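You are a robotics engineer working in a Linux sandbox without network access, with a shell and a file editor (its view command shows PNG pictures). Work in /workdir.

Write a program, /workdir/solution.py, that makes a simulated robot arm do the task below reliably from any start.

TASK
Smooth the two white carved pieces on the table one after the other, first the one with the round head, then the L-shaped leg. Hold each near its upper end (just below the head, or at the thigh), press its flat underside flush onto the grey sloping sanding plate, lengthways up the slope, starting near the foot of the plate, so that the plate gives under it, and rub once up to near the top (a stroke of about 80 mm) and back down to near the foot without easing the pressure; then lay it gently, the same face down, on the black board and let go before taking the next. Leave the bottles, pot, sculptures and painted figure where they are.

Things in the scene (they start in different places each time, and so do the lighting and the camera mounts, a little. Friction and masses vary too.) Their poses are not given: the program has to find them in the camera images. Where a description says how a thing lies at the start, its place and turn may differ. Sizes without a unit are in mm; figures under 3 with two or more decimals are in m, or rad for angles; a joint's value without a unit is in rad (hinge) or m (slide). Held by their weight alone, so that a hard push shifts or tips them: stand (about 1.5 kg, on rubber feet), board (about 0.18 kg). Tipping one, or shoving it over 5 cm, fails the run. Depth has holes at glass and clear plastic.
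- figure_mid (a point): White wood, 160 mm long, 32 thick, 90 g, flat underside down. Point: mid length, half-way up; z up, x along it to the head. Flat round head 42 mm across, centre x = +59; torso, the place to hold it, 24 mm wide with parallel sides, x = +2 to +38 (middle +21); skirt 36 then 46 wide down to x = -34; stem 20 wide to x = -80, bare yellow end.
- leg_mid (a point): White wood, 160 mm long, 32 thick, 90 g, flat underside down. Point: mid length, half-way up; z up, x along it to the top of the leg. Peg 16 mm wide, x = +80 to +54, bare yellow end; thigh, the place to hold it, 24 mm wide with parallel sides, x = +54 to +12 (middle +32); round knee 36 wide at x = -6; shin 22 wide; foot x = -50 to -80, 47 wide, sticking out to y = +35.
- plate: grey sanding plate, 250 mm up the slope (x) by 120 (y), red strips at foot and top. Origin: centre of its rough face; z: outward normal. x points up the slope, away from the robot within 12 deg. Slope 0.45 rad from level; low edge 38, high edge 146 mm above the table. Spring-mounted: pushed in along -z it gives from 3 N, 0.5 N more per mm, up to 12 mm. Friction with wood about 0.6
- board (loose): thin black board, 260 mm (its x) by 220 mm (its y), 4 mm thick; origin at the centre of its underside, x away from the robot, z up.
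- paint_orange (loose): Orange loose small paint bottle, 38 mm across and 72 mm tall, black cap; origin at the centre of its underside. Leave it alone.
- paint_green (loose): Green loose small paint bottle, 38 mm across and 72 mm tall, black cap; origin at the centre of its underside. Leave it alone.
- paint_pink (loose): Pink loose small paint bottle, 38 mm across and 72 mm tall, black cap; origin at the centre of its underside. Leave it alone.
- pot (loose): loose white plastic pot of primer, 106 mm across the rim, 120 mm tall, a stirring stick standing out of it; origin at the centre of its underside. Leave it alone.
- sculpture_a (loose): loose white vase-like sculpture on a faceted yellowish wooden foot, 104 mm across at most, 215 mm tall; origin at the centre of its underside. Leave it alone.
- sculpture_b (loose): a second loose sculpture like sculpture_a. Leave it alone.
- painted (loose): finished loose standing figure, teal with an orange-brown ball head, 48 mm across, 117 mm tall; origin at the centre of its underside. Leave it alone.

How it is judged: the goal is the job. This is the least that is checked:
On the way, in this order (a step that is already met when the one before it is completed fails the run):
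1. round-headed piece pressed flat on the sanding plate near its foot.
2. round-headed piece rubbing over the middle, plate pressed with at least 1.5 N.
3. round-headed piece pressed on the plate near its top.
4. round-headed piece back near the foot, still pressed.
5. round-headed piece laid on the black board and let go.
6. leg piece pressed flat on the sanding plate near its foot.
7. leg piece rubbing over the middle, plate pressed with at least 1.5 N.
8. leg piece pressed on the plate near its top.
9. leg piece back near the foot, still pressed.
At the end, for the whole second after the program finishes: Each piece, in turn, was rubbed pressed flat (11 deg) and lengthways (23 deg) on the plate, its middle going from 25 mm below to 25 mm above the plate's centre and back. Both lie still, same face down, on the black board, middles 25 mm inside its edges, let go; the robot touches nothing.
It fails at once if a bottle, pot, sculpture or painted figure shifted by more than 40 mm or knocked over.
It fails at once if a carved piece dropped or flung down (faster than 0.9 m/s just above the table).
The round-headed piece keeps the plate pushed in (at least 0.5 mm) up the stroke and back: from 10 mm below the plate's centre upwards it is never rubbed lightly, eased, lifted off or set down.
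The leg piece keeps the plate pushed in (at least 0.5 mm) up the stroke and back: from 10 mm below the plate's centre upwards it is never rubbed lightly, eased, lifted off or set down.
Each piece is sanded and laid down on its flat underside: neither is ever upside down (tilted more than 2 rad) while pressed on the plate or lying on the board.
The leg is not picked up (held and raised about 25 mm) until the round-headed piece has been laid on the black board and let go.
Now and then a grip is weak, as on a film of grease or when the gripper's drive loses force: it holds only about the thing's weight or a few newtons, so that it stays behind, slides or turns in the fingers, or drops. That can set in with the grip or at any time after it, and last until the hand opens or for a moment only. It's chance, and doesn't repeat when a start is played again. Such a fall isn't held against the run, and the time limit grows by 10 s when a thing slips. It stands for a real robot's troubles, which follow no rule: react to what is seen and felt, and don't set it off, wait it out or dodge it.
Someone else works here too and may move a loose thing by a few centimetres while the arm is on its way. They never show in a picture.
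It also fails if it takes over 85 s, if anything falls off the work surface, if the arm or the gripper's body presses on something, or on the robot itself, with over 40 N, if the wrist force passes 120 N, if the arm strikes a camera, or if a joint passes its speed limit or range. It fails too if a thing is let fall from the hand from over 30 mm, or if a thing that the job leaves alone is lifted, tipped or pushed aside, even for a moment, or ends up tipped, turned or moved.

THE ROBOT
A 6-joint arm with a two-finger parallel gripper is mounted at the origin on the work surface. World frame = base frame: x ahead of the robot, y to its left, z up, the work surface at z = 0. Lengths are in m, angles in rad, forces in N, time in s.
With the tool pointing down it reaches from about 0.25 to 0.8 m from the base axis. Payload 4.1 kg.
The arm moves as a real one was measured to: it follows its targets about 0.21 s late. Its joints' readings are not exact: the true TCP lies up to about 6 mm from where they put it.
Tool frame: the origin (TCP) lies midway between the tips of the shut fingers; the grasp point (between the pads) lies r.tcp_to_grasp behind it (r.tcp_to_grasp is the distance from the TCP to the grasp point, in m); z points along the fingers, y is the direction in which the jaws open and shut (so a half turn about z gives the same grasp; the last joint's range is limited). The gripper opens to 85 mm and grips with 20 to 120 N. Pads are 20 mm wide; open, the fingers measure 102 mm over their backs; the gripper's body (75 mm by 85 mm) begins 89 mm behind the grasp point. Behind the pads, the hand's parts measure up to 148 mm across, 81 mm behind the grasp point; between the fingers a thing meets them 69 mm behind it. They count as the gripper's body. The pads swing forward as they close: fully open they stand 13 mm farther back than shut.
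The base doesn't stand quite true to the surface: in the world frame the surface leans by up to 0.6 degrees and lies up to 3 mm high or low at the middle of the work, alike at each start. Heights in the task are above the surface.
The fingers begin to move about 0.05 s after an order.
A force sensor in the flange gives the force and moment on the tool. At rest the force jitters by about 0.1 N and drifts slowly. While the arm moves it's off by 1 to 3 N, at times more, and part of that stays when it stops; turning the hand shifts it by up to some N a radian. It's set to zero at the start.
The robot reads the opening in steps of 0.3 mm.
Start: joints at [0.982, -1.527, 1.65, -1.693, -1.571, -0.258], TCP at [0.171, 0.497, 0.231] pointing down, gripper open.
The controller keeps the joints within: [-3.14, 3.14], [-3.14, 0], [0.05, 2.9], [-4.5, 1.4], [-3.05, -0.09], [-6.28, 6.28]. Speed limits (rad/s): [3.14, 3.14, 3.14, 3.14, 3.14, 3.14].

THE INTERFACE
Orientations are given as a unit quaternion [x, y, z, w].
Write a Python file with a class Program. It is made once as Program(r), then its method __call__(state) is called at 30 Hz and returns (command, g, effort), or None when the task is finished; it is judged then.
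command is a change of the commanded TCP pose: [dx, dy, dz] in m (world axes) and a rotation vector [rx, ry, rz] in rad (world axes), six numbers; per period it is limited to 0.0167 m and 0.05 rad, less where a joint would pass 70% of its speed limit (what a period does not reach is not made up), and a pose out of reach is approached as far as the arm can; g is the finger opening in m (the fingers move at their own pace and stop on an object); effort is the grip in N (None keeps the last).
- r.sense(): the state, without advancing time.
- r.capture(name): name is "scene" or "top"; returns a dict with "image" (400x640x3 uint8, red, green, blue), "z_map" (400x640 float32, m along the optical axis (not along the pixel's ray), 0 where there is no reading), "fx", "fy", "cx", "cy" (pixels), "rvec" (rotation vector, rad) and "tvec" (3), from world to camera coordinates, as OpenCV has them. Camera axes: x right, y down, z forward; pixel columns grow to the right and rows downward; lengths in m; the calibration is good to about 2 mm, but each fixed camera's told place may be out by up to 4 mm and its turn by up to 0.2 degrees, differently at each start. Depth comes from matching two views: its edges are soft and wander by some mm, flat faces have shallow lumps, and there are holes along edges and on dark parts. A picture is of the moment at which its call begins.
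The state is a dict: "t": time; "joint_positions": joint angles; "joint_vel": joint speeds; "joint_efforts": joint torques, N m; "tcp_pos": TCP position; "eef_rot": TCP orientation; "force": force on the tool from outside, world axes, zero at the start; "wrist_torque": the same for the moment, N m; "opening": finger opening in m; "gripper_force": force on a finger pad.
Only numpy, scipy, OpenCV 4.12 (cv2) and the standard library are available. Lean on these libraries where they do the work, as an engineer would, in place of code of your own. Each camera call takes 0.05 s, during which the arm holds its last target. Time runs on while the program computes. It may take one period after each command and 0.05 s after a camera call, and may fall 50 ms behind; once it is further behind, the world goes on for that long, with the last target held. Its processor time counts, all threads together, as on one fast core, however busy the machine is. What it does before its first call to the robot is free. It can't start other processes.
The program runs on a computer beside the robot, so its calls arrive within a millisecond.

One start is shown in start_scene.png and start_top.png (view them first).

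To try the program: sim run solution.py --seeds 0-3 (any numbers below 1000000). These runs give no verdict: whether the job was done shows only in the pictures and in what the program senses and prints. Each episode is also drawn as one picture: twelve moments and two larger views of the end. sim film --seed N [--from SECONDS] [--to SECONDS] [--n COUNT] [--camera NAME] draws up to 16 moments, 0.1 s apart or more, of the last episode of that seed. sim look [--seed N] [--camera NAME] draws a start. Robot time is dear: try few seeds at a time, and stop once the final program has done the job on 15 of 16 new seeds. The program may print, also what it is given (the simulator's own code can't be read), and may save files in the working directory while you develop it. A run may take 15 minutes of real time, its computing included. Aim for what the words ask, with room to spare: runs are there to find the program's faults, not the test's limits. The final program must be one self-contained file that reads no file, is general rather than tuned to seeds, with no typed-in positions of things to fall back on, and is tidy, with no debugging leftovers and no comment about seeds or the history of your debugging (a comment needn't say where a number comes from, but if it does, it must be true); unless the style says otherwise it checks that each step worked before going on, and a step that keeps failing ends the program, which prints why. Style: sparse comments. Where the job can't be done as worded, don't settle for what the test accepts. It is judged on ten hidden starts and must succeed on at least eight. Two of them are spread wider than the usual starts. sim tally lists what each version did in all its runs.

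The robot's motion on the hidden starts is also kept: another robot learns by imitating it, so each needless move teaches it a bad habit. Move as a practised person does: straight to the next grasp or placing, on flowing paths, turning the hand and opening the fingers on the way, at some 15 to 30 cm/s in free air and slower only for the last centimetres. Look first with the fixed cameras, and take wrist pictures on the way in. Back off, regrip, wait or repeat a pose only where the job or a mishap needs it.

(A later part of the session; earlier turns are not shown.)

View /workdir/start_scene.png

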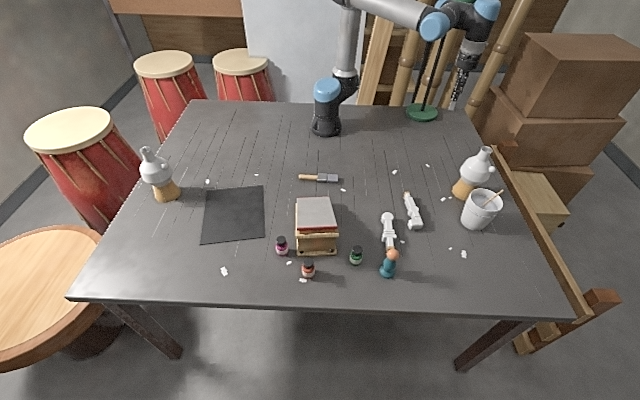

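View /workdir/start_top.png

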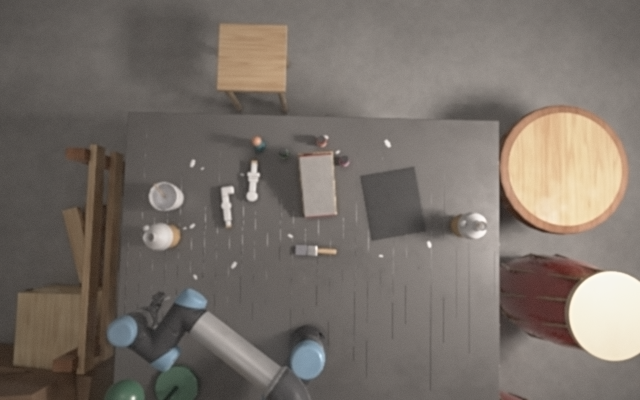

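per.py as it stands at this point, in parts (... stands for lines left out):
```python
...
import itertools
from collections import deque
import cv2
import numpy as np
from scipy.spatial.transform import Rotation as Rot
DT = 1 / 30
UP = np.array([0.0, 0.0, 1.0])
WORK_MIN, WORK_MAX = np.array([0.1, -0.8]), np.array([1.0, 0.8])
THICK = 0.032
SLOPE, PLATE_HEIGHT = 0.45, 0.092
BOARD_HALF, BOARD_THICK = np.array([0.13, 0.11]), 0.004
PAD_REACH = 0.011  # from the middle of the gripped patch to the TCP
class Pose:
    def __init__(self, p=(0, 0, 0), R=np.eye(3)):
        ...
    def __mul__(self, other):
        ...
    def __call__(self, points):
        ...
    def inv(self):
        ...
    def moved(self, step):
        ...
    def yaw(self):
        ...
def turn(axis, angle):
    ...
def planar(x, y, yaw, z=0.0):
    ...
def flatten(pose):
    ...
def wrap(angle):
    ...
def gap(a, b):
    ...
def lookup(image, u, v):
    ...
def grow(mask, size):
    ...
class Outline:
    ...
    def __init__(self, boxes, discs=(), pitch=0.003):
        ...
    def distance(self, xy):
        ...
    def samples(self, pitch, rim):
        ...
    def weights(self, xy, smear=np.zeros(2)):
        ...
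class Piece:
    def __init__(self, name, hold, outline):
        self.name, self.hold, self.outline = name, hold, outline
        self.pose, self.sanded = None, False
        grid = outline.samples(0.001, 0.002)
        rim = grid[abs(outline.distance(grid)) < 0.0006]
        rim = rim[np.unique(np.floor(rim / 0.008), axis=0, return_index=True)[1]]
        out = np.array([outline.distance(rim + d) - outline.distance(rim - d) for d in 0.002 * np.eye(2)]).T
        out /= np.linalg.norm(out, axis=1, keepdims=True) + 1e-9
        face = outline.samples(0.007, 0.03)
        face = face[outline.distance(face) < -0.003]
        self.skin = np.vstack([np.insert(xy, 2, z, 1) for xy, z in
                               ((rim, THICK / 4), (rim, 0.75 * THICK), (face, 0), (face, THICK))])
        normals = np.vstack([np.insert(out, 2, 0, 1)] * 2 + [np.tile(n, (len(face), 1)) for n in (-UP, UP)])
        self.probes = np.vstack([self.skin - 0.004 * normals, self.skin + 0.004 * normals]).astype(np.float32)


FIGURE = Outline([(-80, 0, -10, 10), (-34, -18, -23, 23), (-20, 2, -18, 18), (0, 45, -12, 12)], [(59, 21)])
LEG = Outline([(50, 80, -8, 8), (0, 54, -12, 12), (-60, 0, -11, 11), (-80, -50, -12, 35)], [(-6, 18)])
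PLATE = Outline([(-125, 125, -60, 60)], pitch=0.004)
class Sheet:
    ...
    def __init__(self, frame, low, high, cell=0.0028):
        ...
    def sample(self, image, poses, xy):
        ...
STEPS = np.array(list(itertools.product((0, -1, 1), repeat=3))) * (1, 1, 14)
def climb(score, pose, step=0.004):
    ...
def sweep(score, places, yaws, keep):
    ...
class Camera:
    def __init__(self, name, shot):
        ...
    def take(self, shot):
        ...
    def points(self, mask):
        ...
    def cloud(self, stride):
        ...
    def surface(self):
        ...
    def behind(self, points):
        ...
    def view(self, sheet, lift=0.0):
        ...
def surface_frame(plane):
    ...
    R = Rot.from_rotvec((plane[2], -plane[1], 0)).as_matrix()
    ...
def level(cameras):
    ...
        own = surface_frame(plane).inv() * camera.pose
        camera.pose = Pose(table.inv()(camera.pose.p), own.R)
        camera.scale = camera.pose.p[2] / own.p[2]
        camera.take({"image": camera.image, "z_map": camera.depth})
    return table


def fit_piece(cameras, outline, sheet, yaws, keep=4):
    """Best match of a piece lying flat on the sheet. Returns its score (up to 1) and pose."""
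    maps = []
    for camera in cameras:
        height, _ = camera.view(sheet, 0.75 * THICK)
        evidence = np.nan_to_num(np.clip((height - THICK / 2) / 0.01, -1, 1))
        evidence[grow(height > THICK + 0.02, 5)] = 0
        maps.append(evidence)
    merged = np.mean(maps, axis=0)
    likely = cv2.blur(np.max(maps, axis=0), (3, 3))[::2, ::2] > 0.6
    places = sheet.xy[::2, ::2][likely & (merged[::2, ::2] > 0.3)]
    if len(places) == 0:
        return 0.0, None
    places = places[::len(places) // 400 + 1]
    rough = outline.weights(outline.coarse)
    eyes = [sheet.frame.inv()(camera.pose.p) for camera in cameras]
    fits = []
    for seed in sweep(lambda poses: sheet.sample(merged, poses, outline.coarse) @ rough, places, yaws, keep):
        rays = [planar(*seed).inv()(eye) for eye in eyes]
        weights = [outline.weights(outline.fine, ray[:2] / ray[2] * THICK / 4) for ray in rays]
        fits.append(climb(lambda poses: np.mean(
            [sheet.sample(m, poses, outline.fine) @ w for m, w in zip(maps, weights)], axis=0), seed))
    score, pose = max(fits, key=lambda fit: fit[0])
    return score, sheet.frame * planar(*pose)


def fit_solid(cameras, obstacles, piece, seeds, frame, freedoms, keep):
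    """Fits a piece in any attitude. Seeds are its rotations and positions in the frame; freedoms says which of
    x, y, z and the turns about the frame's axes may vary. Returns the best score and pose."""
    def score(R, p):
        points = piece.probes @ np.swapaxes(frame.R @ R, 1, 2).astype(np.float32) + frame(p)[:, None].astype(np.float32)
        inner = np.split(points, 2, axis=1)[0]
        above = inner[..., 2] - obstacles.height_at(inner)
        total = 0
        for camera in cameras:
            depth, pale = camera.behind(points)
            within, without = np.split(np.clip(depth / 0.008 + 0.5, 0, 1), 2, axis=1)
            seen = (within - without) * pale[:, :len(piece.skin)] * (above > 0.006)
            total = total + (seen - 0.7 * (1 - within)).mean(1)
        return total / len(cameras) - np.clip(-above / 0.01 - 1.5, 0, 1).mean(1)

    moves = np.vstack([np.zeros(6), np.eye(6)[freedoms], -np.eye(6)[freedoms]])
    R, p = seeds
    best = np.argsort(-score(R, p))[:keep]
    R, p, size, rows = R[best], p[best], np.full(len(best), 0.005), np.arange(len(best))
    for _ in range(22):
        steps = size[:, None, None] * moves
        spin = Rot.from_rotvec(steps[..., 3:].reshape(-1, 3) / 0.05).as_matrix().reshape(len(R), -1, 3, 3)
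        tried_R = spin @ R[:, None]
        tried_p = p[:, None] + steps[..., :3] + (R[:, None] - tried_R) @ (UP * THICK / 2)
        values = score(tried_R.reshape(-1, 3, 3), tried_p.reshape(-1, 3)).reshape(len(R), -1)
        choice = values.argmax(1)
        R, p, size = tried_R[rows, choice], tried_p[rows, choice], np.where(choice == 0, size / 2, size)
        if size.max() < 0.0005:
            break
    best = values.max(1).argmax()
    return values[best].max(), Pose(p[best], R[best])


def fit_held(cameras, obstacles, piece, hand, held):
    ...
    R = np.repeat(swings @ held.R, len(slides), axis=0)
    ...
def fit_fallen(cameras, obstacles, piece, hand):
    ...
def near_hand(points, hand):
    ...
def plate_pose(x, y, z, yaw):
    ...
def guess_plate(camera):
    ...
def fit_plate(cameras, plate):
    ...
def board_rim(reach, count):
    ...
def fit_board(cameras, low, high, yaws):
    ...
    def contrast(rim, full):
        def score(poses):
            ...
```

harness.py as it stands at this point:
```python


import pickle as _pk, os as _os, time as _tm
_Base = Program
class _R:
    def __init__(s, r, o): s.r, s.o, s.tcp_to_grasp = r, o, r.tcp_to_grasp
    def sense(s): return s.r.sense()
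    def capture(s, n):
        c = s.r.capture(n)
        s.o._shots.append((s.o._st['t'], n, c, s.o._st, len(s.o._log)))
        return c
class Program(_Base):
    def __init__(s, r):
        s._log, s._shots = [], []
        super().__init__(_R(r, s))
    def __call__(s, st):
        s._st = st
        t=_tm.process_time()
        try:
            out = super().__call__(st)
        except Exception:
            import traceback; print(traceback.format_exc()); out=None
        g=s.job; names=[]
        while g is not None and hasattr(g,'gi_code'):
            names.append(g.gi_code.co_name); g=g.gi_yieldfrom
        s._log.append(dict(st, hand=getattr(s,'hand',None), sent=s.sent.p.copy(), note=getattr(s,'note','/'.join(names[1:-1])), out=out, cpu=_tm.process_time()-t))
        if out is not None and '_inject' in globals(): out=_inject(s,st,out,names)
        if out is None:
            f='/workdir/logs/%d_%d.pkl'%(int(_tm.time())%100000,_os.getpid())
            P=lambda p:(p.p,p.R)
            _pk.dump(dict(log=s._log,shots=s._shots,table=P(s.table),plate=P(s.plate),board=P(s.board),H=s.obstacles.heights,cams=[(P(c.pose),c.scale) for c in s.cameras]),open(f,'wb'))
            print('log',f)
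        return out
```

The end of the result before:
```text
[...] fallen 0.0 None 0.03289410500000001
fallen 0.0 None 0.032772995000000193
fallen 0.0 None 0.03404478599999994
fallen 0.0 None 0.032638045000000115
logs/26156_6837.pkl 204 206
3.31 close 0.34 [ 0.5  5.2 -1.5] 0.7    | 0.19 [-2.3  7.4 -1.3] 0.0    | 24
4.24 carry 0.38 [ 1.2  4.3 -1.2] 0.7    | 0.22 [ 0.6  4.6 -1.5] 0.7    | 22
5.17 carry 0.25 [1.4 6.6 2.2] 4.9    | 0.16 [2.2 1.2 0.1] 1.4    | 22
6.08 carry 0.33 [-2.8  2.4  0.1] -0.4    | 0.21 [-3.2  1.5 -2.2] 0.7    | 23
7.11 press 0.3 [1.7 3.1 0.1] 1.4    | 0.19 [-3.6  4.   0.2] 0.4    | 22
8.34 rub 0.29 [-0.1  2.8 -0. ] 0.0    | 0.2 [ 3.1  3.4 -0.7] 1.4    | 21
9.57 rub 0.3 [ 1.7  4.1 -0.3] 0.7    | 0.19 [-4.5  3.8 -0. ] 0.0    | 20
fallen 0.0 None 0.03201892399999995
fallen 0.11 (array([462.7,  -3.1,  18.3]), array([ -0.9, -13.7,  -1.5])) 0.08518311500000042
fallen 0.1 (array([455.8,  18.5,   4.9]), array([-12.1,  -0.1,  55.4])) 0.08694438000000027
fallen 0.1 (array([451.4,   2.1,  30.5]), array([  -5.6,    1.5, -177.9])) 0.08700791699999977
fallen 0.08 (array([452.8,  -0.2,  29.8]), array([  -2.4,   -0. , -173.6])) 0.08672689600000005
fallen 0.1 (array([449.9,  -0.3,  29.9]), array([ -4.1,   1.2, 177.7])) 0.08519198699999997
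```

```bash
cd /workdir; python3 - <<'E'
s=open('per.py').read()
a=s.index("def fit_piece");b=s.index("def fit_solid")
s=s[:a]+'''def fit_piece(cameras, outline, sheet, yaws, keep=4):
    """Best match of a piece lying flat on the sheet. Returns how well what is seen agrees (up to 1) and the pose."""
    maps = []
    for camera in cameras:
        height, _ = camera.view(sheet, 0.75 * THICK)
        evidence = np.nan_to_num(np.clip((height - THICK / 2) / 0.01, -1, 1))
        evidence[grow(height > THICK + 0.02, 5)] = 0
        maps.append(evidence)
    merged = np.mean(maps, axis=0)
    likely = cv2.blur(np.max(maps, axis=0), (3, 3))[::2, ::2] > 0.6
    places = sheet.xy[::2, ::2][likely & (merged[::2, ::2] > 0.3)]
    if len(places) == 0:
        return 0.0, None
    places = places[::len(places) // 400 + 1]
    rough = outline.weights(outline.coarse)
    eyes = [sheet.frame.inv()(camera.pose.p) for camera in cameras]
    fits = []
    for seed in sweep(lambda poses: sheet.sample(merged, poses, outline.coarse) @ rough, places, yaws, keep):
        rays = [planar(*seed).inv()(eye) for eye in eyes]
        views = [(m, outline.weights(outline.fine, ray[:2] / ray[2] * THICK / 4)) for m, ray in zip(maps, rays)]
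        score, pose = climb(lambda poses: sum(sheet.sample(m, poses, outline.fine) @ w for m, w in views), seed)
        seen = sum(abs(sheet.sample(m, [pose], outline.fine)[0]) @ abs(w) for m, w in views)
        fits.append((score, score / max(seen, 0.6), pose))
    _, agreement, pose = max(fits, key=lambda fit: fit[0])
    return agreement, sheet.frame * planar(*pose)


def fit_near(cameras, piece, pose):
    """Looks for a piece lying flat within a few centimetres of the pose."""
    sheet = Sheet(planar(*flatten(pose), pose.p[2]), (-0.16, -0.13), (0.16, 0.13))
    return fit_piece(cameras, piece.outline, sheet, np.arange(-4, 5) * 0.18, 2)


'''+s[b:]
open('per.py','w').write(s)
s=open('mot.py').read()
a=s.index("def route");b=s.index("def timed")
s=s[:a]+'''def route(obstacles, spheres, start, lead_out, end, lead_in):
    """The shortest of a family of paths that keeps clear. It leaves straight along lead_out (which may be zero)
    and comes in straight against lead_in."""
    a, b = shifted(start, lead_out), shifted(end, lead_in)
    leave, arrive = (lead / np.linalg.norm(lead) if lead.any() else UP for lead in (lead_out, lead_in))
    reaches = min(1.0, np.linalg.norm((b - a) * METRIC) / 0.2) * np.array([0, 0.04, 0.07, 0.11, 0.17])
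    for bows in ((0,), (0, -0.04, 0.04, -0.09, 0.09)):
        shapes = list(itertools.product(reaches[int(lead_out.any()):], reaches[1:], bows, ((0, 1), (0.3, 1), (0, 0.7))))
        paths = np.array([arc(a, leave, b, arrive, shape, 20) for shape in shapes])
        lengths = np.linalg.norm(np.diff(paths, axis=1) * METRIC, axis=2).sum(1)
        clear = obstacles.clearance(paths, spheres)
        from_a, from_b = (np.linalg.norm(paths[..., :3] - hand[:3], axis=2) for hand in (a, b))
        wanted = np.minimum(MARGIN, np.minimum(clear[:, :1] + 0.2 * from_a, clear[:, -1:] + 0.2 * from_b))
        lack = np.maximum(wanted - clear, 0).max(1)
        best = np.argmin(lengths + 600 * lack ** 2)
        if lack[best] < 0.006:
            break
    return np.vstack([start, arc(a, leave, b, arrive, shapes[best], 80), end])


'''+s[b:]
s+='''

def creep(hand, direction, distance, speed):
    return [shifted(hand, direction * d) for d in np.arange(1, distance / (speed * DT)) * speed * DT]


def lean_of(held):
    """The pitch of the held piece when the hand points straight down; negative if its lower end hangs."""
    return np.arctan2(held.R[2, 0], -held.R[2, 2])


def laying(held, spot, near_yaw):
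    """Hand poses that lay the piece on the spot. One that hangs steeply is stood on its end and lowered about it,
    the hand leaning along as far as it may."""
    lean, hand = lean_of(held), held.inv()
    pad, edge = hand(-PAD_REACH * UP), Pose((0.08 * np.sign(lean), 0, 0))
    hands = []
    for u in np.linspace(0, 1, 12) if abs(lean) > 0.45 else [1]:
        pose = spot * edge * Pose(R=turn("y", lean * (1 - u))) * edge.inv()
        R = pose.R @ turn("y", np.sign(lean) * max(0, abs(lean) * u - 0.7)) @ hand.R
        hands.append(to_hand(Pose(pose(pad) + PAD_REACH * R[:, 2], R), near_yaw))
        near_yaw = hands[-1][3]
    return np.array(hands)
'''
open('mot.py','w').write(s)
E
cat > task.py <<'E'


# ---------------------------------------------------------------- the job

GRIP, LIGHT_GRIP = 80.0, 20.0
JAW_GAP, EMPTY_GAP = 0.054, 0.006
TIP_HEIGHT = 0.009  # of the fingertips above the piece's underside
HALF_STROKE, RUB_SPEED = 0.04, 0.08
PRESS_DEPTH = 0.007  # 6.5 N on the sprung plate
MAX_MISHAPS = 8
STILL = np.zeros(3)


class Mishap(Exception):
    """A step went wrong and is to be tried again."""


class Failure(Exception):
    """The job cannot go on."""


class Program:
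    def __init__(self, r):
        self.r = r
        self.pieces = [Piece("round-headed piece", 0.023, FIGURE), Piece("leg", 0.031, LEG)]
        self.jaws, self.effort = JAW_GAP, GRIP
        self.held = None  # the piece's pose in the tool frame while it is gripped
        self.grip_felt, self.unsure_since = None, None
        self.way_out = STILL
        self.touches = [0.0]  # heights over the plate as seen at which it may be met
        self.forces = deque(maxlen=14)
        self.job = self.run()

    def __call__(self, state):
        self.state = state
        try:
            return next(self.job, None)
        except Failure as failure:
            print(f"Stopped: {failure}.")
            return None

    def run(self):
        self.survey()
        mishaps = 0
        while True:
            piece = next((piece for piece in self.pieces if not piece.laid), None)
            try:
                if piece is None:
                    yield from self.withdraw(0.07)
                    self.look("scene")
                    self.check_laid()
                    print("Both pieces are sanded and lie on the board.")
                    return
                yield from self.advance(piece)
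            except Mishap as mishap:
                print(f"{self.state['t']:.1f} s: {mishap}.")
                mishaps += 1
                if mishaps > MAX_MISHAPS:
                    raise Failure(f"too many mishaps, the last being that {mishap}")

    def advance(self, piece):
        """Does what the piece needs next."""
        if self.held is not None:
            if piece.sanded:
                yield from self.lay_on_board(piece)
            else:
                yield from self.set_aside(piece)
        elif piece.lost:
            yield from self.search(piece)
        elif piece.pose.R[2, 2] < 0.7:
            yield from self.roll_over(piece)
        else:
            yield from self.pick(piece)
            if not piece.sanded:
                yield from self.sand(piece)

    # ------------------------------------------------------------ sensing

    @property
    def tcp(self):
        return self.table.inv() * Pose(self.state["tcp_pos"], Rot.from_quat(self.state["eef_rot"]).as_matrix())

    def look(self, *names):
        cameras = [camera for camera in self.cameras if camera.name in names]
        for camera in cameras:
            camera.take(self.r.capture(camera.name))
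        return cameras

    def survey(self):
        self.cameras = cameras = [Camera(name, self.r.capture(name)) for name in ("scene", "top")]
        self.table = level(cameras)
        self.sent, self.hand = self.table * self.tcp, to_hand(self.tcp, 0)
        offsets = []
        for piece in self.pieces:
            score, piece.pose = fit_piece(cameras, piece.outline, Sheet(Pose(), WORK_MIN, WORK_MAX), np.arange(32) * np.pi / 16)
            if score < 0.6:
                raise Failure(f"the {piece.name} is not to be seen")
            fits = [fit_near([camera], piece, piece.pose) for camera in cameras]
            if min(score for score, _ in fits) > 0.7 and gap(fits[0][1], fits[1][1]) < 0.025:
                offsets.append(fits[0][1].p - fits[1][1].p)
                piece.pose.p = (fits[0][1].p + fits[1][1].p) / 2
        if offsets:  # each camera is taken to be half to blame for their disagreement
            for camera, share in zip(cameras, (-0.5, 0.5)):
                camera.pose = camera.pose.moved(share * np.mean(offsets, axis=0))
        guess = guess_plate(cameras[1])
        score, self.plate = fit_plate(cameras, guess) if guess else (0, None)
        if score < 0.45:
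            raise Failure("the sanding plate is not to be seen")
        score, self.board = fit_board(cameras, WORK_MIN, WORK_MAX, np.arange(-15, 16) * 0.1)
        if score < 0.25:
            raise Failure("the board is not to be seen")
        self.obstacles = Obstacles(cameras, self.tcp)

    def resting_force(self):
        """The force a moment ago. The sensor wanders, so contact is judged against this."""
        return np.median(list(self.forces)[:-4] or self.forces, axis=0)

    def push(self, normal, zero):
        """The force along the normal in the last two periods, least first."""
        return sorted((force - zero) @ normal for force in list(self.forces)[-2:])

    def height_over(self, surface):
        """Of the held piece's underside, below the pads."""
        return (surface.inv() * self.tcp * self.held)((self.held.inv().p[0], 0, 0))[2]

    def check_bump(self, limit=12.0):
        if len(self.forces) > 4 and np.linalg.norm(self.forces[-1] - self.resting_force()) > limit:
            self.hand = to_hand(self.tcp, self.hand[3])
            self.way_out = 0.03 * UP
            raise Mishap("the hand met something")

    def check_held(self, piece):
        """Raises if the fingers are empty. Returns whether the grip feels different from before."""
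        felt = np.array([self.state["opening"], self.state["gripper_force"]])
        if felt[0] < EMPTY_GAP:
            piece.pose, piece.lost, self.held = self.tcp * self.held, True, None
            raise Mishap(f"the {piece.name} slipped out of the fingers")
        changed = (abs(felt - self.grip_felt) > (0.0008, 3.0)).any()
        if changed:
            self.grip_felt = felt
        return changed

    def inspect(self, piece):
        """Looks at the piece in the fingers. Returns whether it has shifted there, and if so notes its new pose."""
        score, held = fit_held(self.look("scene"), self.obstacles, piece, self.tcp, self.held)
        pad = self.held.inv()(-PAD_REACH * UP)
        slide = held(pad) - self.held(pad)
        if score < 0.08 or (abs(wrap(lean_of(held) - lean_of(self.held))) < 0.2 and abs(slide[2]) < 0.008):
            return False
        self.held = held.moved((0, -slide[1], 0))
        return True

    def watch_grip(self, piece, need_firm):
        """Called each period while carrying: a change in the grip is followed by a look at the piece."""
        if self.check_held(piece) and self.unsure_since is None:
            self.unsure_since = self.state["t"]
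        if self.unsure_since is not None and self.state["t"] > self.unsure_since + 0.12:
            self.unsure_since = None
            if self.inspect(piece):
                piece.slipped = True
                raise Mishap(f"the {piece.name} shifted in the fingers")
            if need_firm and self.state["gripper_force"] < GRIP / 3:
                raise Mishap("the grip lost its force")

    def on_board(self, pose):
        local = self.board.inv() * pose
        return (abs(local.p[:2]) < BOARD_HALF - 0.035).all() and local.R[2, 2] > 0.98

    def check_laid(self):
        """Checks in the last scene picture that what was laid on the board is still there."""
        for piece in self.pieces:
            if piece.laid:
                score, pose = fit_near(self.cameras[:1], piece, piece.pose)
                if score < 0.55 or not self.on_board(pose):
                    self.obstacles.mark(piece, False)
                    piece.laid, piece.lost = False, True
                    raise Mishap(f"the {piece.name} is not seen where it was laid")
                if gap(pose, piece.pose) > 0.015:
                    self.obstacles.mark(piece, False)
                    piece.pose = pose
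                    self.obstacles.mark(piece, True)

    def track(self, piece):
        """Looks again at the piece that is about to be taken. Returns whether it has been moved."""
        score, pose = fit_near(self.look("scene"), piece, piece.pose)
        if score > 0.7 and gap(pose, piece.pose) < 0.009:
            return False
        self.look("top")
        score, pose = fit_near(self.cameras, piece, piece.pose)
        if score < 0.55:
            piece.lost = True
            raise Mishap(f"the {piece.name} is no longer where it lay")
        if gap(pose, piece.pose) < 0.007:
            return False
        piece.pose = pose
        return True

    # ------------------------------------------------------------ moving

    def step(self, hand):
        goal = self.table * to_pose(hand)
        move, spin = goal.p - self.sent.p, Rot.from_matrix(goal.R @ self.sent.R.T).as_rotvec()
        move *= 0.016 / max(np.linalg.norm(move), 0.016)
        spin *= 0.049 / max(np.linalg.norm(spin), 0.049)
        self.sent = Pose(self.sent.p + move, Rot.from_rotvec(spin).as_matrix() @ self.sent.R)
        self.hand = hand
        yield np.r_[move, spin], self.jaws, self.effort
        self.forces.append(self.table.R.T @ self.state["force"])

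    def follow(self, hands):
        for hand in hands:
            yield from self.step(hand)

    def wait(self, done, seconds):
        for _ in range(round(seconds / DT)):
            if done():
                break
            yield from self.step(self.hand)

    def settle(self, within):
        yield from self.wait(lambda: np.linalg.norm(self.tcp.p - self.hand[:3]) < within, 0.8)

    def plan(self, goal, lead_in, piece=None):
        spheres = hand_spheres(self.state["opening"] if piece else self.jaws)
        if piece:
            spheres = np.vstack([spheres, piece_spheres(piece, self.held)])
        way_out, self.way_out = self.way_out, STILL
        return route(self.obstacles, spheres, self.hand, way_out, goal, lead_in)

    def withdraw(self, distance):
        goal = shifted(self.hand, -distance * to_pose(self.hand).R[:, 2])
        yield from self.follow(timed(np.array([self.hand, goal]), ease=20))
        yield from self.settle(0.015)
        self.way_out = STILL

    def open_hand(self, opening=JAW_GAP):
        self.jaws, self.effort, self.held = opening, GRIP, None
        yield from self.wait(lambda: self.state["opening"] > min(opening - 0.003, 0.036), 1.0)
        self.way_out = -0.035 * to_pose(self.hand).R[:, 2]

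    def wrist_angle(self, place, yaw):
        """Roughly where the last joint will stand with the hand at this place and yaw."""
        now = to_hand(self.tcp, self.hand[3])
        swing = np.arctan2(place[1], place[0]) - np.arctan2(now[1], now[0])
        return self.state["joint_positions"][5] + swing - (yaw - now[3])

    # ------------------------------------------------------------ steps

    def choose_grasp(self, piece, seat):
        """The hand pose and opening for taking the piece. The seat is a frame at the fingertips with z up and x
        along the piece. The hand leans or opens less only where something stands close."""
        options = []
        for half_turn, lean, jaws in itertools.product((0, np.pi), (0, 0.17, -0.17, 0.35, -0.3), (JAW_GAP, 0.044)):
            pose = seat * Pose(R=turn("y", lean) @ turn("z", half_turn) @ DOWN)
            hand = to_hand(pose.moved(0.006 * abs(lean) * UP), self.hand[3])
            descent = np.array([shifted(hand, -d * pose.R[:, 2]) for d in (0, 0.02, 0.04)])
            lack = max(0.015 - self.obstacles.clearance(descent, hand_spheres(jaws)).min(), 0)
            wrist = max(abs(self.wrist_angle(hand, hand[3])),
                        abs(self.wrist_angle(self.plate.p, hand[3] + wrap(self.plate.yaw - seat.yaw))))
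            cost = abs(hand[3] - self.hand[3]) + 20 * (wrist > 5.3) + 400 * lack + 5 * abs(lean) + (jaws < JAW_GAP)
            options.append((cost, hand, jaws))
        return min(options, key=lambda option: option[0])[1:]

    def reach(self, piece, seat, marks):
        """Goes to the grasp, looking at the piece again when the given distances are left."""
        speed = 0.0
        while True:
            goal, self.jaws = self.choose_grasp(piece, piece.pose * seat)
            for hand in timed(self.plan(goal, -0.04 * to_pose(goal).R[:, 2]), speed):
                yield from self.step(hand)
                self.check_bump()
                left = np.linalg.norm((goal - hand) * METRIC)
                if marks and left < marks[0]:
                    marks = [mark for mark in marks if mark < left - 0.02]
                    moved = self.track(piece)
                    if marks:
                        self.check_laid()
                    if moved:
                        speed = 0.08
                        break
            else:
                break
        yield from self.settle(0.005)
        self.check_bump()

    def close_on(self, piece, widths):
        self.jaws = 0.0
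        yield from self.wait(lambda: self.state["gripper_force"] > 0.9 * GRIP or self.state["opening"] < EMPTY_GAP, 0.8)
        yield from self.follow([self.hand] * 2)
        opening, squeeze = self.grip_felt = self.state["opening"], self.state["gripper_force"]
        if not widths[0] < opening < widths[1] or squeeze < GRIP / 3:
            yield from self.open_hand()
            piece.lost = True
            if opening > widths[1] and squeeze > GRIP / 3:
                piece.shift = -0.009 if piece.shift > 0 else 0.009
            raise Mishap(f"the grip on the {piece.name} is wrong ({1000 * opening:.0f} mm, {squeeze:.0f} N)")
        held = to_pose(self.hand).inv() * piece.pose
        self.held, self.way_out = held, 0.025 * UP
        self.unsure_since, piece.slipped = None, False
        self.forces.clear()

    def pick(self, piece):
        self.obstacles.mark(piece, False)
        flat = piece.pose.R[2, 2] > 0.999
        yield from self.reach(piece, Pose((piece.hold + piece.shift, 0, TIP_HEIGHT)), [0.13, 0.042] if flat else [])
        yield from self.close_on(piece, (0.015, 0.0255))

    def on_plate(self, along, height):
        return to_hand(self.plate * Pose((along, 0, height)) * self.held.inv(), self.hand[3])

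    def meet(self, piece, hands, surface, force, need_firm):
        """Carries the piece along the poses until the surface is felt. Returns the force before that, or None."""
        normal = surface.R[:, 2]
        for hand in hands:
            yield from self.step(hand)
            if self.height_over(surface) < 0.025 and abs(wrap(to_hand(self.tcp, 0)[3] - hands[-1][3])) < 0.15 \
                    and np.linalg.norm(self.tcp.p - hands[-1][:3]) < 0.05:
                self.check_held(piece)
                zero = self.resting_force()
                if self.push(normal, zero)[0] > force:
                    return zero
            else:
                self.watch_grip(piece, need_firm)
                if self.tcp.p[2] > 0.025:
                    self.check_bump(10.0 if self.effort == GRIP else 30.0)
        return None

    def sand(self, piece):
        normal = self.plate.R[:, 2]
        goal = self.on_plate(-HALF_STROKE, self.touches[-1] * (len(self.touches) == 1) + 0.006)
        hands = timed(self.plan(goal, 0.016 * normal, piece), last=0.025)
        self.unsure_since = self.state["t"] + 0.6  # one look in any case, once the piece is in the air
        zero = yield from self.meet(piece, [*hands, *creep(goal, -normal, 0.024, 0.025)], self.plate, 2.2, True)
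        self.way_out = 0.02 * normal
        touch = self.height_over(self.plate) + 0.001
        if zero is None:
            raise Mishap("the plate was not felt")
        if min(abs(touch - known) for known in self.touches) > 0.006:
            self.touches.append(touch)
            self.held = self.held.moved(self.tcp.R.T @ normal * -touch)
            piece.slipped = True
            raise Mishap(f"the {piece.name} met the plate {1000 * touch:+.0f} mm from where it should")
        yield from self.rub(piece, touch, zero)
        piece.sanded = True

    def rub(self, piece, touch, zero):
        normal, height = self.plate.R[:, 2], touch - PRESS_DEPTH
        self.hand = self.on_plate(-HALF_STROKE, height)
        yield from self.wait(lambda: self.height_over(self.plate) < height + 0.0015, 0.6)
        if self.push(normal, zero)[1] < 4.2:
            piece.slipped = True
            raise Mishap("the plate did not give")
        along, kept = -HALF_STROKE, True
        for end in (HALF_STROKE + 0.002, -HALF_STROKE):
            stroke = timed(np.outer((along, end), np.eye(6)[0]), top=RUB_SPEED, ease=12)[:, 0]
            for along in np.r_[stroke, [end] * (2 if end > 0 else 4)]:
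                yield from self.step(self.on_plate(along, height))
                self.check_held(piece)
                least, most = self.push(normal, zero)
                if most < 5.0:
                    height = max(height - 0.0004, touch - PRESS_DEPTH - 0.004)
                elif least > 10.0:
                    height += 0.0002
                kept = kept and most > 3.3
                if not kept and end > 0:
                    break
        if not kept:
            piece.slipped = True
            raise Mishap("the pressure was lost during the stroke")
        self.forces.clear()

    def best_spot(self, piece, spots, costs):
        """Of the spots, the cheapest that leaves room for the piece and the opened hand."""
        spheres = np.vstack([hand_spheres(JAW_GAP), piece_spheres(piece, self.held)])
        pose = to_pose(laying(self.held, Pose(), 0)[-1])
        hands = np.array([to_hand(spot * pose, 0) for spot in spots])
        lack = np.maximum(MARGIN - self.obstacles.clearance(hands, spheres), 0)
        radius = np.hypot(hands[:, 0], hands[:, 1])
        return spots[np.argmin(costs + 10 * lack + 3 * np.maximum(abs(radius - 0.55) - 0.18, 0))]

    def free_spot(self, piece):
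        here = self.tcp * self.held
        yaw = np.arctan2(-here.R[0, 1], here.R[1, 1])
        shifts = np.array(list(itertools.product(np.arange(-7, 8) * 0.03, repeat=2)))
        return self.best_spot(piece, [planar(*(here.p[:2] + shift), yaw) for shift in shifts], np.hypot(*shifts.T))

    def board_spot(self, piece):
        """Side by side, the first piece on the side away from the plate."""
        heading = self.board.yaw + np.pi / 2 * np.round(wrap(self.plate.yaw - self.board.yaw) / (np.pi / 2))
        frame = planar(*self.board.p[:2], heading, BOARD_THICK)
        side = np.sign(frame.inv()(self.plate.p)[1]) * (1 if piece is self.pieces[1] else -1)
        shifts = np.array(list(itertools.product((0, -0.02, 0.02, -0.04, 0.04), np.arange(-4, 5) * 0.015)))
        costs = np.hypot(*(shifts - (0, 0.045 * side)).T)
        return self.best_spot(piece, [frame * planar(*shift, 0) for shift in shifts], costs)

    def put_down(self, piece, spot):
        hands = laying(self.held, spot.moved(0.006 * UP), self.hand[3])
        path = self.plan(hands[0], 0.02 * UP, piece)
        if len(hands) > 1:
            yield from self.meet(piece, timed(path, last=0.04), spot, np.inf, False)
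            path = hands
        if piece.slipped and len(hands) > 1:
            self.effort = LIGHT_GRIP
        zero = yield from self.meet(piece, [*timed(path, last=0.012), *creep(hands[-1], -UP, 0.012, 0.012)],
                                    spot, 2.0, False)
        self.way_out = 0.01 * UP
        self.hand = to_hand(self.tcp, self.hand[3])
        if zero is None or abs(self.height_over(spot)) > 0.007 or len(hands) > 1:
            self.inspect(piece)
            pose = self.tcp * self.held
            if pose.p[2] - spot.p[2] > 0.018 or pose.R[2, 2] < 0.95:
                raise Mishap(f"the {piece.name} has not come to lie")
        piece.pose = spot
        yield from self.open_hand()

    def set_aside(self, piece):
        """Puts the piece on the table to be gripped afresh."""
        yield from self.put_down(piece, self.free_spot(piece))
        piece.lost = True

    def lay_on_board(self, piece):
        yield from self.put_down(piece, self.board_spot(piece))
        self.obstacles.mark(piece, True)
        piece.laid = True

    def search(self, piece):
        """Finds a piece that has fallen or been put aside, moving the arm out of the view only if need be."""
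        self.jaws = JAW_GAP
        yield from self.withdraw(np.clip(0.075 - self.hand[2], 0.001, 0.06) + 0.5 * np.linalg.norm(self.way_out) * (self.hand[2] > 0.05))
        last = piece.pose
        for swing in (0, 0.45, -0.9):
            if swing:
                swing *= -np.sign(last.p[1] or 1)
                place = turn("z", swing) @ self.hand[:3]
                goal = np.r_[place[:2] * 0.48 / np.hypot(*place[:2]), 0.26, self.hand[3] + swing, 0, 0]
                self.way_out = 0.01 * UP
                yield from self.follow(timed(self.plan(goal, STILL), ease=20))
                yield from self.settle(0.02)
            cameras = self.look("scene", "top")
            score, pose = fit_fallen(cameras, self.obstacles, piece, self.tcp)
            if pose is None:
                continue
        raise Failure(f"the {piece.name} is not to be found")
E
echo
```

```bash
cd /workdir; python3 - <<'E'
s=open('per.py').read()
s=s.replace("        self.pose, self.sanded = None, False\n","        self.pose, self.shift = None, 0.0\n        self.sanded = self.laid = self.lost = self.slipped = False\n")
open('per.py','w').write(s)
s=open('task.py').read()
s=s.replace("""        self.touches = [0.0]  # heights over the plate as seen at which it may be met
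""","""        self.touch, self.odd_touch = 0.0, np.inf  # heights over the seen plate at which it was felt
""")
s=s.replace("""        self.grip_felt, self.unsure_since = None, None
""","""        self.grip_felt, self.look_due = None, np.inf
""")
a=s.index("    def check_bump");b=s.index("    def check_held")
s=s[:a]+'''    def check_bump(self, limit=12.0, piece=None):
        if len(self.forces) > 4 and np.linalg.norm(self.forces[-1] - self.resting_force()) > limit:
            self.hand, self.way_out = to_hand(self.tcp, self.hand[3]), 0.03 * UP
            if piece:
                self.look_due = self.state["t"]
            raise Mishap("the hand met something")

'''+s[b:]
a=s.index("    def watch_grip");b=s.index("    def on_board")
s=s[:a]+'''    def watch_grip(self, piece, need_firm):
        """Called each period while carrying: a change in the grip is followed by a look at the piece."""
        if self.check_held(piece):
            self.look_due = min(self.look_due, self.state["t"] + 0.12)
        if self.state["t"] > self.look_due:
            self.look_due = np.inf
            if self.inspect(piece):
                raise Mishap(f"the {piece.name} shifted in the fingers")
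            if need_firm and self.state["gripper_force"] < GRIP / 3:
                raise Mishap("the grip lost its force")

    def follow_board(self):
        """Notes from the last scene picture whether the board has been moved."""
        middle, yaws = self.board.p[:2], self.board.yaw + np.arange(-3, 4) * 0.1
        score, board = fit_board(self.cameras[:1], middle - 0.2, middle + 0.2, yaws)
        if score > 0.5 and gap(board, self.board) > 0.01:
            self.board = board

'''+s[b:]
s=s.replace("""        for piece in self.pieces:
            if piece.laid:
                score""","""        if self.pieces[0].laid:
            self.follow_board()
        for piece in self.pieces:
            if piece.laid:
                score""")
s=s.replace("        self.held = held.moved((0, -slide[1], 0))\n","        self.held, piece.slipped = held.moved((0, -slide[1], 0)), True\n")
a=s.index("    def close_on")
s=s[:a]+'''    def close_on(self, piece, widest):
        for again in (False, True):
            if again:
                yield from self.open_hand()
            self.jaws = 0.0
            yield from self.wait(lambda: self.state["gripper_force"] > 0.9 * GRIP or self.state["opening"] < EMPTY_GAP, 0.7)
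            yield from self.follow([self.hand] * 2)
            opening, squeeze = self.grip_felt = self.state["opening"], self.state["gripper_force"]
            if squeeze > GRIP / 3 or opening < EMPTY_GAP:
                break
        if not 0.015 < opening < widest or squeeze < GRIP / 3:
            if opening > EMPTY_GAP and squeeze > GRIP / 3:  # the pads are on a wider or narrower part
                piece.shift = -0.009 if piece.shift > 0 or opening < widest else 0.009
            piece.lost = True
            yield from self.open_hand()
            raise Mishap(f"the grip on the {piece.name} is wrong ({1000 * opening:.0f} mm, {squeeze:.0f} N)")
        self.held, self.way_out = to_pose(self.hand).inv() * piece.pose, 0.025 * UP
        self.look_due, piece.slipped = self.state["t"] + 0.75, False

    def pick(self, piece):
        self.obstacles.mark(piece, False)
        flat = piece.pose.R[2, 2] > 0.9999 and piece.pose.p[2] <= BOARD_THICK
        yield from self.reach(piece, Pose((piece.hold + piece.shift, 0, TIP_HEIGHT)), [0.13, 0.042] if flat else [])
        yield from self.close_on(piece, 0.0255)

    def carry(self, piece, hands, goal, need_firm=False):
        """Follows the poses, minding the grip, until the hand is close to the goal."""
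        start, away = self.tcp.p, False
        for hand in hands:
            yield from self.step(hand)
            away = away or np.linalg.norm(self.tcp.p - start) > 0.01
            if not away:
                self.forces.clear()
            self.watch_grip(piece, need_firm)
            self.check_bump(10.0, piece)
            if away and np.linalg.norm(self.tcp.p - goal[:3]) < 0.02:
                return

    def feel(self, piece, hands, normal, force):
        """Follows the poses until a surface is felt. Returns the force before that, or None."""
        for hand in hands:
            yield from self.step(hand)
            self.check_held(piece)
            zero = self.resting_force()
            if self.push(normal, zero)[0] > force:
                return zero
        return None

    def on_plate(self, along, height):
        return to_hand(self.plate * Pose((along, 0, height)) * self.held.inv(), self.hand[3])

    def sand(self, piece):
        normal = self.plate.R[:, 2]
        goal = self.on_plate(-HALF_STROKE, self.touch + 0.006)
        hands = iter([*timed(self.plan(goal, 0.016 * normal, piece), last=0.025), *creep(goal, -normal, 0.024, 0.025)])
        yield from self.carry(piece, hands, goal, need_firm=True)
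        zero = yield from self.feel(piece, hands, normal, 2.2)
        touch = self.height_over(self.plate) + 0.001
        self.way_out = (0.02 + max(-touch, 0)) * normal
        if zero is None:
            raise Mishap("the plate was not felt")
        # A piece that has slid or swung meets the plate early or late; the same reading twice is the plate itself.
        if abs(touch - self.touch) > 0.0065 and abs(touch - self.odd_touch) > 0.003:
            self.odd_touch, piece.slipped = touch, True
            if not self.inspect(piece):
                self.held = self.held.moved(self.tcp.R.T @ normal * (self.touch - touch))
            raise Mishap(f"the {piece.name} met the plate {1000 * (touch - self.touch):+.0f} mm from where it should")
        yield from self.rub(piece, touch, zero)
        self.touch, piece.sanded = touch, True

    def rub(self, piece, touch, zero):
        """Presses the plate in and strokes up and back. If the pressure fails it returns to the foot and raises."""
        normal, height = self.plate.R[:, 2], touch - PRESS_DEPTH
        self.hand = self.on_plate(-HALF_STROKE, height)
        self.way_out = (0.016 + PRESS_DEPTH) * normal
        yield from self.wait(lambda: self.height_over(self.plate) < height + 0.0015, 0.6)
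        if self.push(normal, zero)[1] < 4.2:
            piece.slipped = True
            raise Mishap("the plate did not give")
        along, kept = -HALF_STROKE, True
        for end in (HALF_STROKE, -HALF_STROKE):
            stroke = timed(np.outer((along, end), np.eye(6)[0]), top=RUB_SPEED, ease=12)[:, 0]
            for along in np.r_[stroke, end, end, end]:
                yield from self.step(self.on_plate(along, height))
                if self.check_held(piece):
                    self.look_due = self.state["t"] + 0.5
                least, most = self.push(normal, zero)
                if most < 5.0:
                    height = max(height - 0.0004, touch - PRESS_DEPTH - 0.004)
                elif least > 10.0:
                    height += 0.0002
                kept = kept and most > 3.3
                if not kept and end > 0:
                    break
        if not kept:
            piece.slipped = True
            raise Mishap("the pressure was lost during the stroke")

    def best_spot(self, piece, hand, spots, costs):
        """Of the spots (x, y, yaw), the cheapest with room for the piece and the opened hand, whose pose is given
        relative to the spot."""
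        hands = np.tile(hand, (len(spots), 1))
        hands[:, :3] = Rot.from_euler("z", spots[:, 2:]).apply(hand[:3]) + np.insert(spots[:, :2], 2, 0, 1)
        hands[:, 3] += spots[:, 2]
        spheres = np.vstack([hand_spheres(JAW_GAP), piece_spheres(piece, self.held)])
        lack = np.maximum(MARGIN - self.obstacles.clearance(hands, spheres), 0)
        wrists = hands[:, :3] - 0.3 * hand_rotations(hands)[:, :, 2]
        stretch = sum(np.maximum(abs(np.hypot(p[:, 0], p[:, 1]) - 0.56) - 0.19, 0) for p in (hands, wrists))
        return spots[np.argmin(costs + 10 * lack + 2 * stretch)]

    def free_spot(self, piece, hand, turns):
        here = self.tcp * self.held
        yaw = self.hand[3] - hand[3]
        line = np.arange(-7, 8) * 0.03
        shifts = np.array(list(itertools.product(line, line, turns)))
        costs = np.linalg.norm(shifts * (1, 1, 0.1), axis=1)
        return planar(*self.best_spot(piece, hand, shifts + (*here.p[:2], yaw), costs))

    def board_spot(self, piece):
        """Side by side, the first piece on the side away from the plate."""
        heading = self.board.yaw + np.pi / 2 * np.round(wrap(self.plate.yaw - self.board.yaw) / (np.pi / 2))
        frame = planar(*self.board.p[:2], heading)
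        side = np.sign(frame.inv()(self.plate.p)[1]) * (1 if piece is self.pieces[1] else -1)
        shifts = np.array(list(itertools.product(np.arange(-2, 3) * 0.02, np.arange(-4, 5) * 0.015, [0])))
        costs = np.linalg.norm(shifts - (0, 0.045 * side, 0), axis=1)
        spots = frame(shifts) + (0, 0, heading)
        return planar(*self.best_spot(piece, laying(self.held, Pose(), 0)[-1], spots, costs), BOARD_THICK)

    def put_down(self, piece, spot):
        above = spot.moved(0.006 * UP)
        lowering = laying(self.held, above, self.hand[3])
        path = timed(self.plan(lowering[0], 0.02 * UP, piece), last=0.012)
        if piece.slipped:
            self.look_due = min(self.look_due, self.state["t"] + max(len(path) * DT - 0.3, 0.3))
        hanging = len(lowering) > 1
        hands = iter([*path, *(timed(lowering, 0.012, 0.012, 0.15) if hanging else creep(path[-1], -UP, 0.012, 0.012))])
        yield from self.carry(piece, hands, lowering[0])
        if hanging:
            self.effort = LIGHT_GRIP
            yield from self.feel(piece, hands, UP, 25.0)
            self.held = to_pose(lowering[-1]).inv() * above
            felt = None
        else:
            felt = yield from self.feel(piece, hands, UP, 2.0)
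        height = self.height_over(spot)
        if height > 0.007 or hanging:  # met with one end first: a light grip lets the piece turn flat
            self.effort, self.hand = LIGHT_GRIP, to_hand(self.tcp, self.hand[3])
            yield from self.feel(piece, creep(self.hand, -UP, height + 0.005, 0.025), UP, 6.0)
        self.hand = to_hand(self.tcp, self.hand[3])
        if felt is None or height > 0.007:
            self.inspect(piece)
            pose = self.tcp * self.held
            if pose.p[2] - spot.p[2] > 0.022 or pose.R[2, 2] < 0.94:
                self.way_out = 0.01 * UP
                raise Mishap(f"the {piece.name} has not come to lie")
        piece.pose = spot
        yield from self.open_hand()

    def set_aside(self, piece):
        """Puts the piece on the table to be gripped afresh."""
        yield from self.put_down(piece, self.free_spot(piece, laying(self.held, Pose(), 0)[-1], (0, -0.6, 0.6)))
        piece.lost = True

    def lay_on_board(self, piece):
        self.look("scene")
        self.follow_board()
        yield from self.put_down(piece, self.board_spot(piece))
        self.obstacles.mark(piece, True)
        piece.laid = True

    def roll_over(self, piece):
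        """Tips a piece that lies on its side or back a quarter turn towards its underside."""
        roll = np.pi / 2 * np.round(Rot.from_matrix(piece.pose.R).as_euler("ZYX")[2] / (np.pi / 2))
        roll = np.pi if abs(roll) > 2 else roll
        seat = Pose((piece.hold, 0, THICK / 2), turn("x", -roll)) * Pose(-0.005 * UP)
        yield from self.reach(piece, seat, [])
        yield from self.close_on(piece, 0.036)
        tipped = Pose(R=turn("x", roll - 1.05 * np.sign(roll)))
        hand = tipped * self.held.inv()
        hand = hand.moved(max(0.003 - tipped(piece.skin)[:, 2].min(), 0.034 - hand.p[2]) * UP)
        goal = to_hand(self.free_spot(piece, to_hand(hand, 0), np.arange(-2, 3) * 0.7) * hand, self.hand[3])
        self.look_due, self.way_out = np.inf, 0.04 * UP
        for hand in timed(self.plan(goal, 0.03 * UP, piece)):
            yield from self.step(hand)
            self.check_held(piece)
        yield from self.settle(0.002)
        piece.pose, piece.lost = self.tcp * self.held, True
        yield from self.open_hand(self.state["opening"] + 0.02)
        yield from self.withdraw(0.06)

    def search(self, piece):
        """Finds a piece that has fallen or been put aside, moving the arm out of the view only if need be."""
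        self.jaws, self.effort = JAW_GAP, GRIP
        if self.way_out.any() or self.hand[2] < 0.055:
            yield from self.withdraw(0.055)
        yield from self.settle(0.01)
        pose = self.find(piece, clear_view=False)
        bearing = np.arctan2(piece.pose.p[1], piece.pose.p[0])
        for side in (-1, 1):
            if pose is None:
                aside = bearing + 0.55 * side * np.sign(bearing or 1)
                goal = np.array([0.45 * np.cos(aside), 0.45 * np.sin(aside), 0.25, self.hand[3], 0, 0])
                yield from self.follow(timed(self.plan(goal, STILL), ease=20))
                yield from self.settle(0.02)
                pose = self.find(piece, clear_view=True)
        if pose is None:
            raise Failure(f"the {piece.name} is not to be found")
        score, plate = fit_plate(self.cameras, self.plate)
        if score > 0.6 and gap(plate, self.plate) > 0.012:
            self.plate = plate
        piece.pose, piece.lost = pose, False
        if piece.sanded and self.on_board(pose):
            self.obstacles.mark(piece, True)
            piece.laid = True

    def find(self, piece, clear_view):
        """The pose of a lost piece, or None. Only with a clear view is one that does not lie flat believed."""
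        cameras = self.look("scene", "top")
        score, pose = fit_fallen(cameras, self.obstacles, piece, self.tcp)
        middle = (pose or piece.pose).p[:2]
        floor = BOARD_THICK * (abs(self.board.inv()((*middle, 0))[:2]) < BOARD_HALF).all()
        sheet = Sheet(Pose(floor * UP), middle - 0.15, middle + 0.15)
        agreement, flat = fit_piece(cameras, piece.outline, sheet, np.arange(32) * np.pi / 16)
        if agreement > 0.76:
            near, loose = fit_solid(cameras, self.obstacles, piece, (flat.R[None], flat.p[None]), Pose(), list(range(6)), 1)
            if near > 0.75 * score and abs(loose.R[2, 0]) < 0.1 and loose.p[2] < 0.014:
                return flat
        if not clear_view or score < 0.1:
            return None
        yaw, pitch, roll = Rot.from_matrix(pose.R).as_euler("ZYX")
        centre = pose(THICK / 2 * UP)
        if piece.outline is FIGURE and pose.R[2, 2] < 0.7:
            # Its two faces look alike. On its side, it has most likely rolled away from where it fell.
            if pose.R[2, 2] < -0.7 or pose.R[:2, 2] @ (centre - piece.pose.p)[:2] < 0:
                roll += np.pi
            print(f"It cannot be seen which face of the {piece.name} is its underside; taking the likelier.")
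        square = np.pi / 2 * np.round(roll / (np.pi / 2))
        R = Rot.from_euler("ZYX", (yaw, pitch, square if abs(roll - square) < 0.3 else roll)).as_matrix()
        return Pose(centre - THICK / 2 * R[:, 2], R)
'''
open('task.py','w').write(s)
s=open('harness.py').read()
s=s.replace("class Program(_Base):","""class Program(_Base):
    def inspect(s, piece):
        sc,h=None,None
        old=s.held; r=super().inspect(piece)
        return r
    def rub(s,piece,touch,zero):
        print('  t=%.1f touch %.1f'%(s._st['t'],touch*1e3))
        n=len(s._log)
        try: yield from super().rub(piece,touch,zero)
        finally:
            F=[(s.table.R.T@l['force']-zero)@s.plate.R[:,2] for l in s._log[n+4:]] or [0]
            X=[(s.plate.inv()*s.table.inv()*Pose(l['tcp_pos'],Rot.from_quat(l['eef_rot']).as_matrix())*(s.held or Pose())).p[0] for l in s._log[n:]] or [0]
            print('  rub F %.1f..%.1f x %.0f %.0f %.0f'%(min(F),max(F),X[0]*1e3,max(X)*1e3,X[-1]*1e3))
    def track(s,piece):
        o=piece.pose; r=super().track(piece)
        if r: print('  t=%.1f moved'%s._st['t'],((flatten(piece.pose)-flatten(o))*[1e3,1e3,57]).round(1))
        return r
    def choose_grasp(s,piece,seat):
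        h,j=super().choose_grasp(piece,seat)
        print('  grasp pitch %.2f jaws %.3f clear %.3f'%(h[4],j,s.obstacles.clearance(h[None],hand_spheres(j))[0]))
        return h,j
    def open_hand(s,*a):
        if s.held is not None: print('  t=%.1f release at %.1f'%(s._st['t'],s.height_over(Pose())*1e3))
        yield from super().open_hand(*a)
    def find(s,piece,clear_view):
        p=super().find(piece,clear_view)
        print('  t=%.1f find'%s._st['t'],clear_view,p and ((p.p*1e3).round(),Rot.from_matrix(p.R).as_euler('ZYX',True).round()))
        return p""").replace("""    def inspect(s, piece):
        sc,h=None,None
        old=s.held; r=super().inspect(piece)
        return r
""","")
s=s.replace("_Base = Program","""_Base = Program
_fh=fit_held
def fit_held(c,o,piece,hand,held):
    sc,h=_fh(c,o,piece,hand,held);pad=held.inv()(-PAD_REACH*UP);sl=h(pad)-held(pad)
    print('  inspect %.2f lean %.0f'%(sc,np.degrees(lean_of(h))),(sl*1e3).round(),'world',(hand.R@sl*1e3).round())
    return sc,h""")
open('harness.py','w').write(s)
E
cat > mk.sh <<'E'
cat per.py mot.py task.py > solution.py; cat solution.py harness.py $1 > dev.py
E
sh mk.sh; sim run dev.py --seeds 0-3
```

```text
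seed 0: ran (25.77 s, 0.28 s of it while the program computed)
  peaks (forces smoothed over 0.04 s; joint_speed as a share of its limit): {'wrist_N': 15.59, 'joint_speed': 0.46}
  printed:
      grasp pitch 0.00 jaws 0.054 clear 0.136
      inspect 0.40 lean -1 [-1. -8.  3.] world [-8.  1. -4.]
      t=6.5 touch 0.5
      rub F 5.1..6.9 x -40 38 -32
      t=11.9 release at 6.3
      grasp pitch 0.00 jaws 0.054 clear 0.084
      inspect 0.28 lean 0 [-5.  3.  1.] world [-5.  2. -2.]
      t=18.3 touch 0.2
      rub F 5.1..6.5 x -40 38 -32
      t=23.6 release at 6.0
    Both pieces are sanded and lie on the board.
    log /workdir/logs/26642_10952.pkl
seed 1: ran (28.13 s, 0.28 s of it while the program computed)
  peaks (forces smoothed over 0.04 s; joint_speed as a share of its limit): {'wrist_N': 9.57, 'joint_speed': 0.32}
  printed:
      grasp pitch 0.00 jaws 0.054 clear 0.075
      inspect 0.27 lean 4 [ 2. -9.  1.] world [ 3.  9. -1.]
      t=6.9 touch -0.3
      rub F 5.4..7.3 x -40 38 -32
      t=12.1 release at 6.2
      grasp pitch 0.00 jaws 0.054 clear 0.028
      inspect 0.36 lean 0 [0. 7. 3.] world [-7. -2. -3.]
      t=20.9 touch 1.1
      rub F 4.8..6.5 x -40 38 -32
      t=25.9 release at 6.7
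    Both pieces are sanded and lie on the board.
    log /workdir/logs/26643_10953.pkl
seed 2: ran (32.99 s, 0.51 s of it while the program computed)
  peaks (forces smoothed over 0.04 s; joint_speed as a share of its limit): {'wrist_N': 15.88, 'joint_speed': 0.54}; upsets: ['figure was moved 19 mm at 1.7 s']
  printed:
      grasp pitch 0.00 jaws 0.044 clear 0.014
      t=1.7 moved [ 15.7 -10.1   0. ]
      grasp pitch 0.00 jaws 0.054 clear 0.027
      inspect 0.31 lean -3 [-4. -6.  2.] world [-7.  2. -2.]
    3.7 s: the grip lost its force.
      t=4.4 release at 6.0
      t=5.2 find False None
      t=7.0 find True (array([523., 300.,   0.]), array([-137.,    0.,    0.]))
      grasp pitch 0.00 jaws 0.054 clear 0.023
      inspect 0.43 lean 0 [-2. -4.  3.] world [-5.  0. -3.]
      t=13.1 touch 2.2
      rub F 4.7..6.3 x -40 38 -32
      t=18.3 release at 5.7
      grasp pitch 0.00 jaws 0.054 clear 0.132
      inspect 0.50 lean 0 [ 1. -5.  4.] world [-4.  3. -4.]
      t=25.9 touch 1.9
      rub F 4.4..6.4 x -40 38 -32
      t=30.8 release at 5.5
    Both pieces are sanded and lie on the board.
    log /workdir/logs/26654_10956.pkl
seed 3: ran (26.59 s, 0.29 s of it while the program computed)
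  peaks (forces smoothed over 0.04 s; joint_speed as a share of its limit): {'wrist_N': 18.32, 'joint_speed': 0.52}; upsets: ['figure was moved 25 mm at 1.4 s']
  printed:
      grasp pitch 0.00 jaws 0.054 clear 0.040
      t=1.8 moved [-13.4  20.4  -0.4]
      grasp pitch 0.00 jaws 0.054 clear 0.062
      inspect 0.41 lean 0 [ 0. -6.  4.] world [-6.  2. -4.]
      t=6.6 touch -0.4
      rub F 4.9..6.8 x -40 38 -32
      t=12.4 release at 3.3
      grasp pitch 0.00 jaws 0.054 clear 0.063
      inspect 0.25 lean 0 [6. 3. 2.] world [-6. -0. -2.]
      t=18.9 touch -0.7
      rub F 4.9..6.9 x -40 38 -32
      t=24.4 release at 2.9
    Both pieces are sanded and lie on the board.
    log /workdir/logs/26643_10957.pkl
seed 0 drawn, picture: /workdir/pics/film_18_0.png
seed 1 drawn, picture: /workdir/pics/film_18_1.png
seed 2 drawn, picture: /workdir/pics/film_18_2.png
seed 3 drawn, picture: /workdir/pics/film_18_3.png
4 run
```

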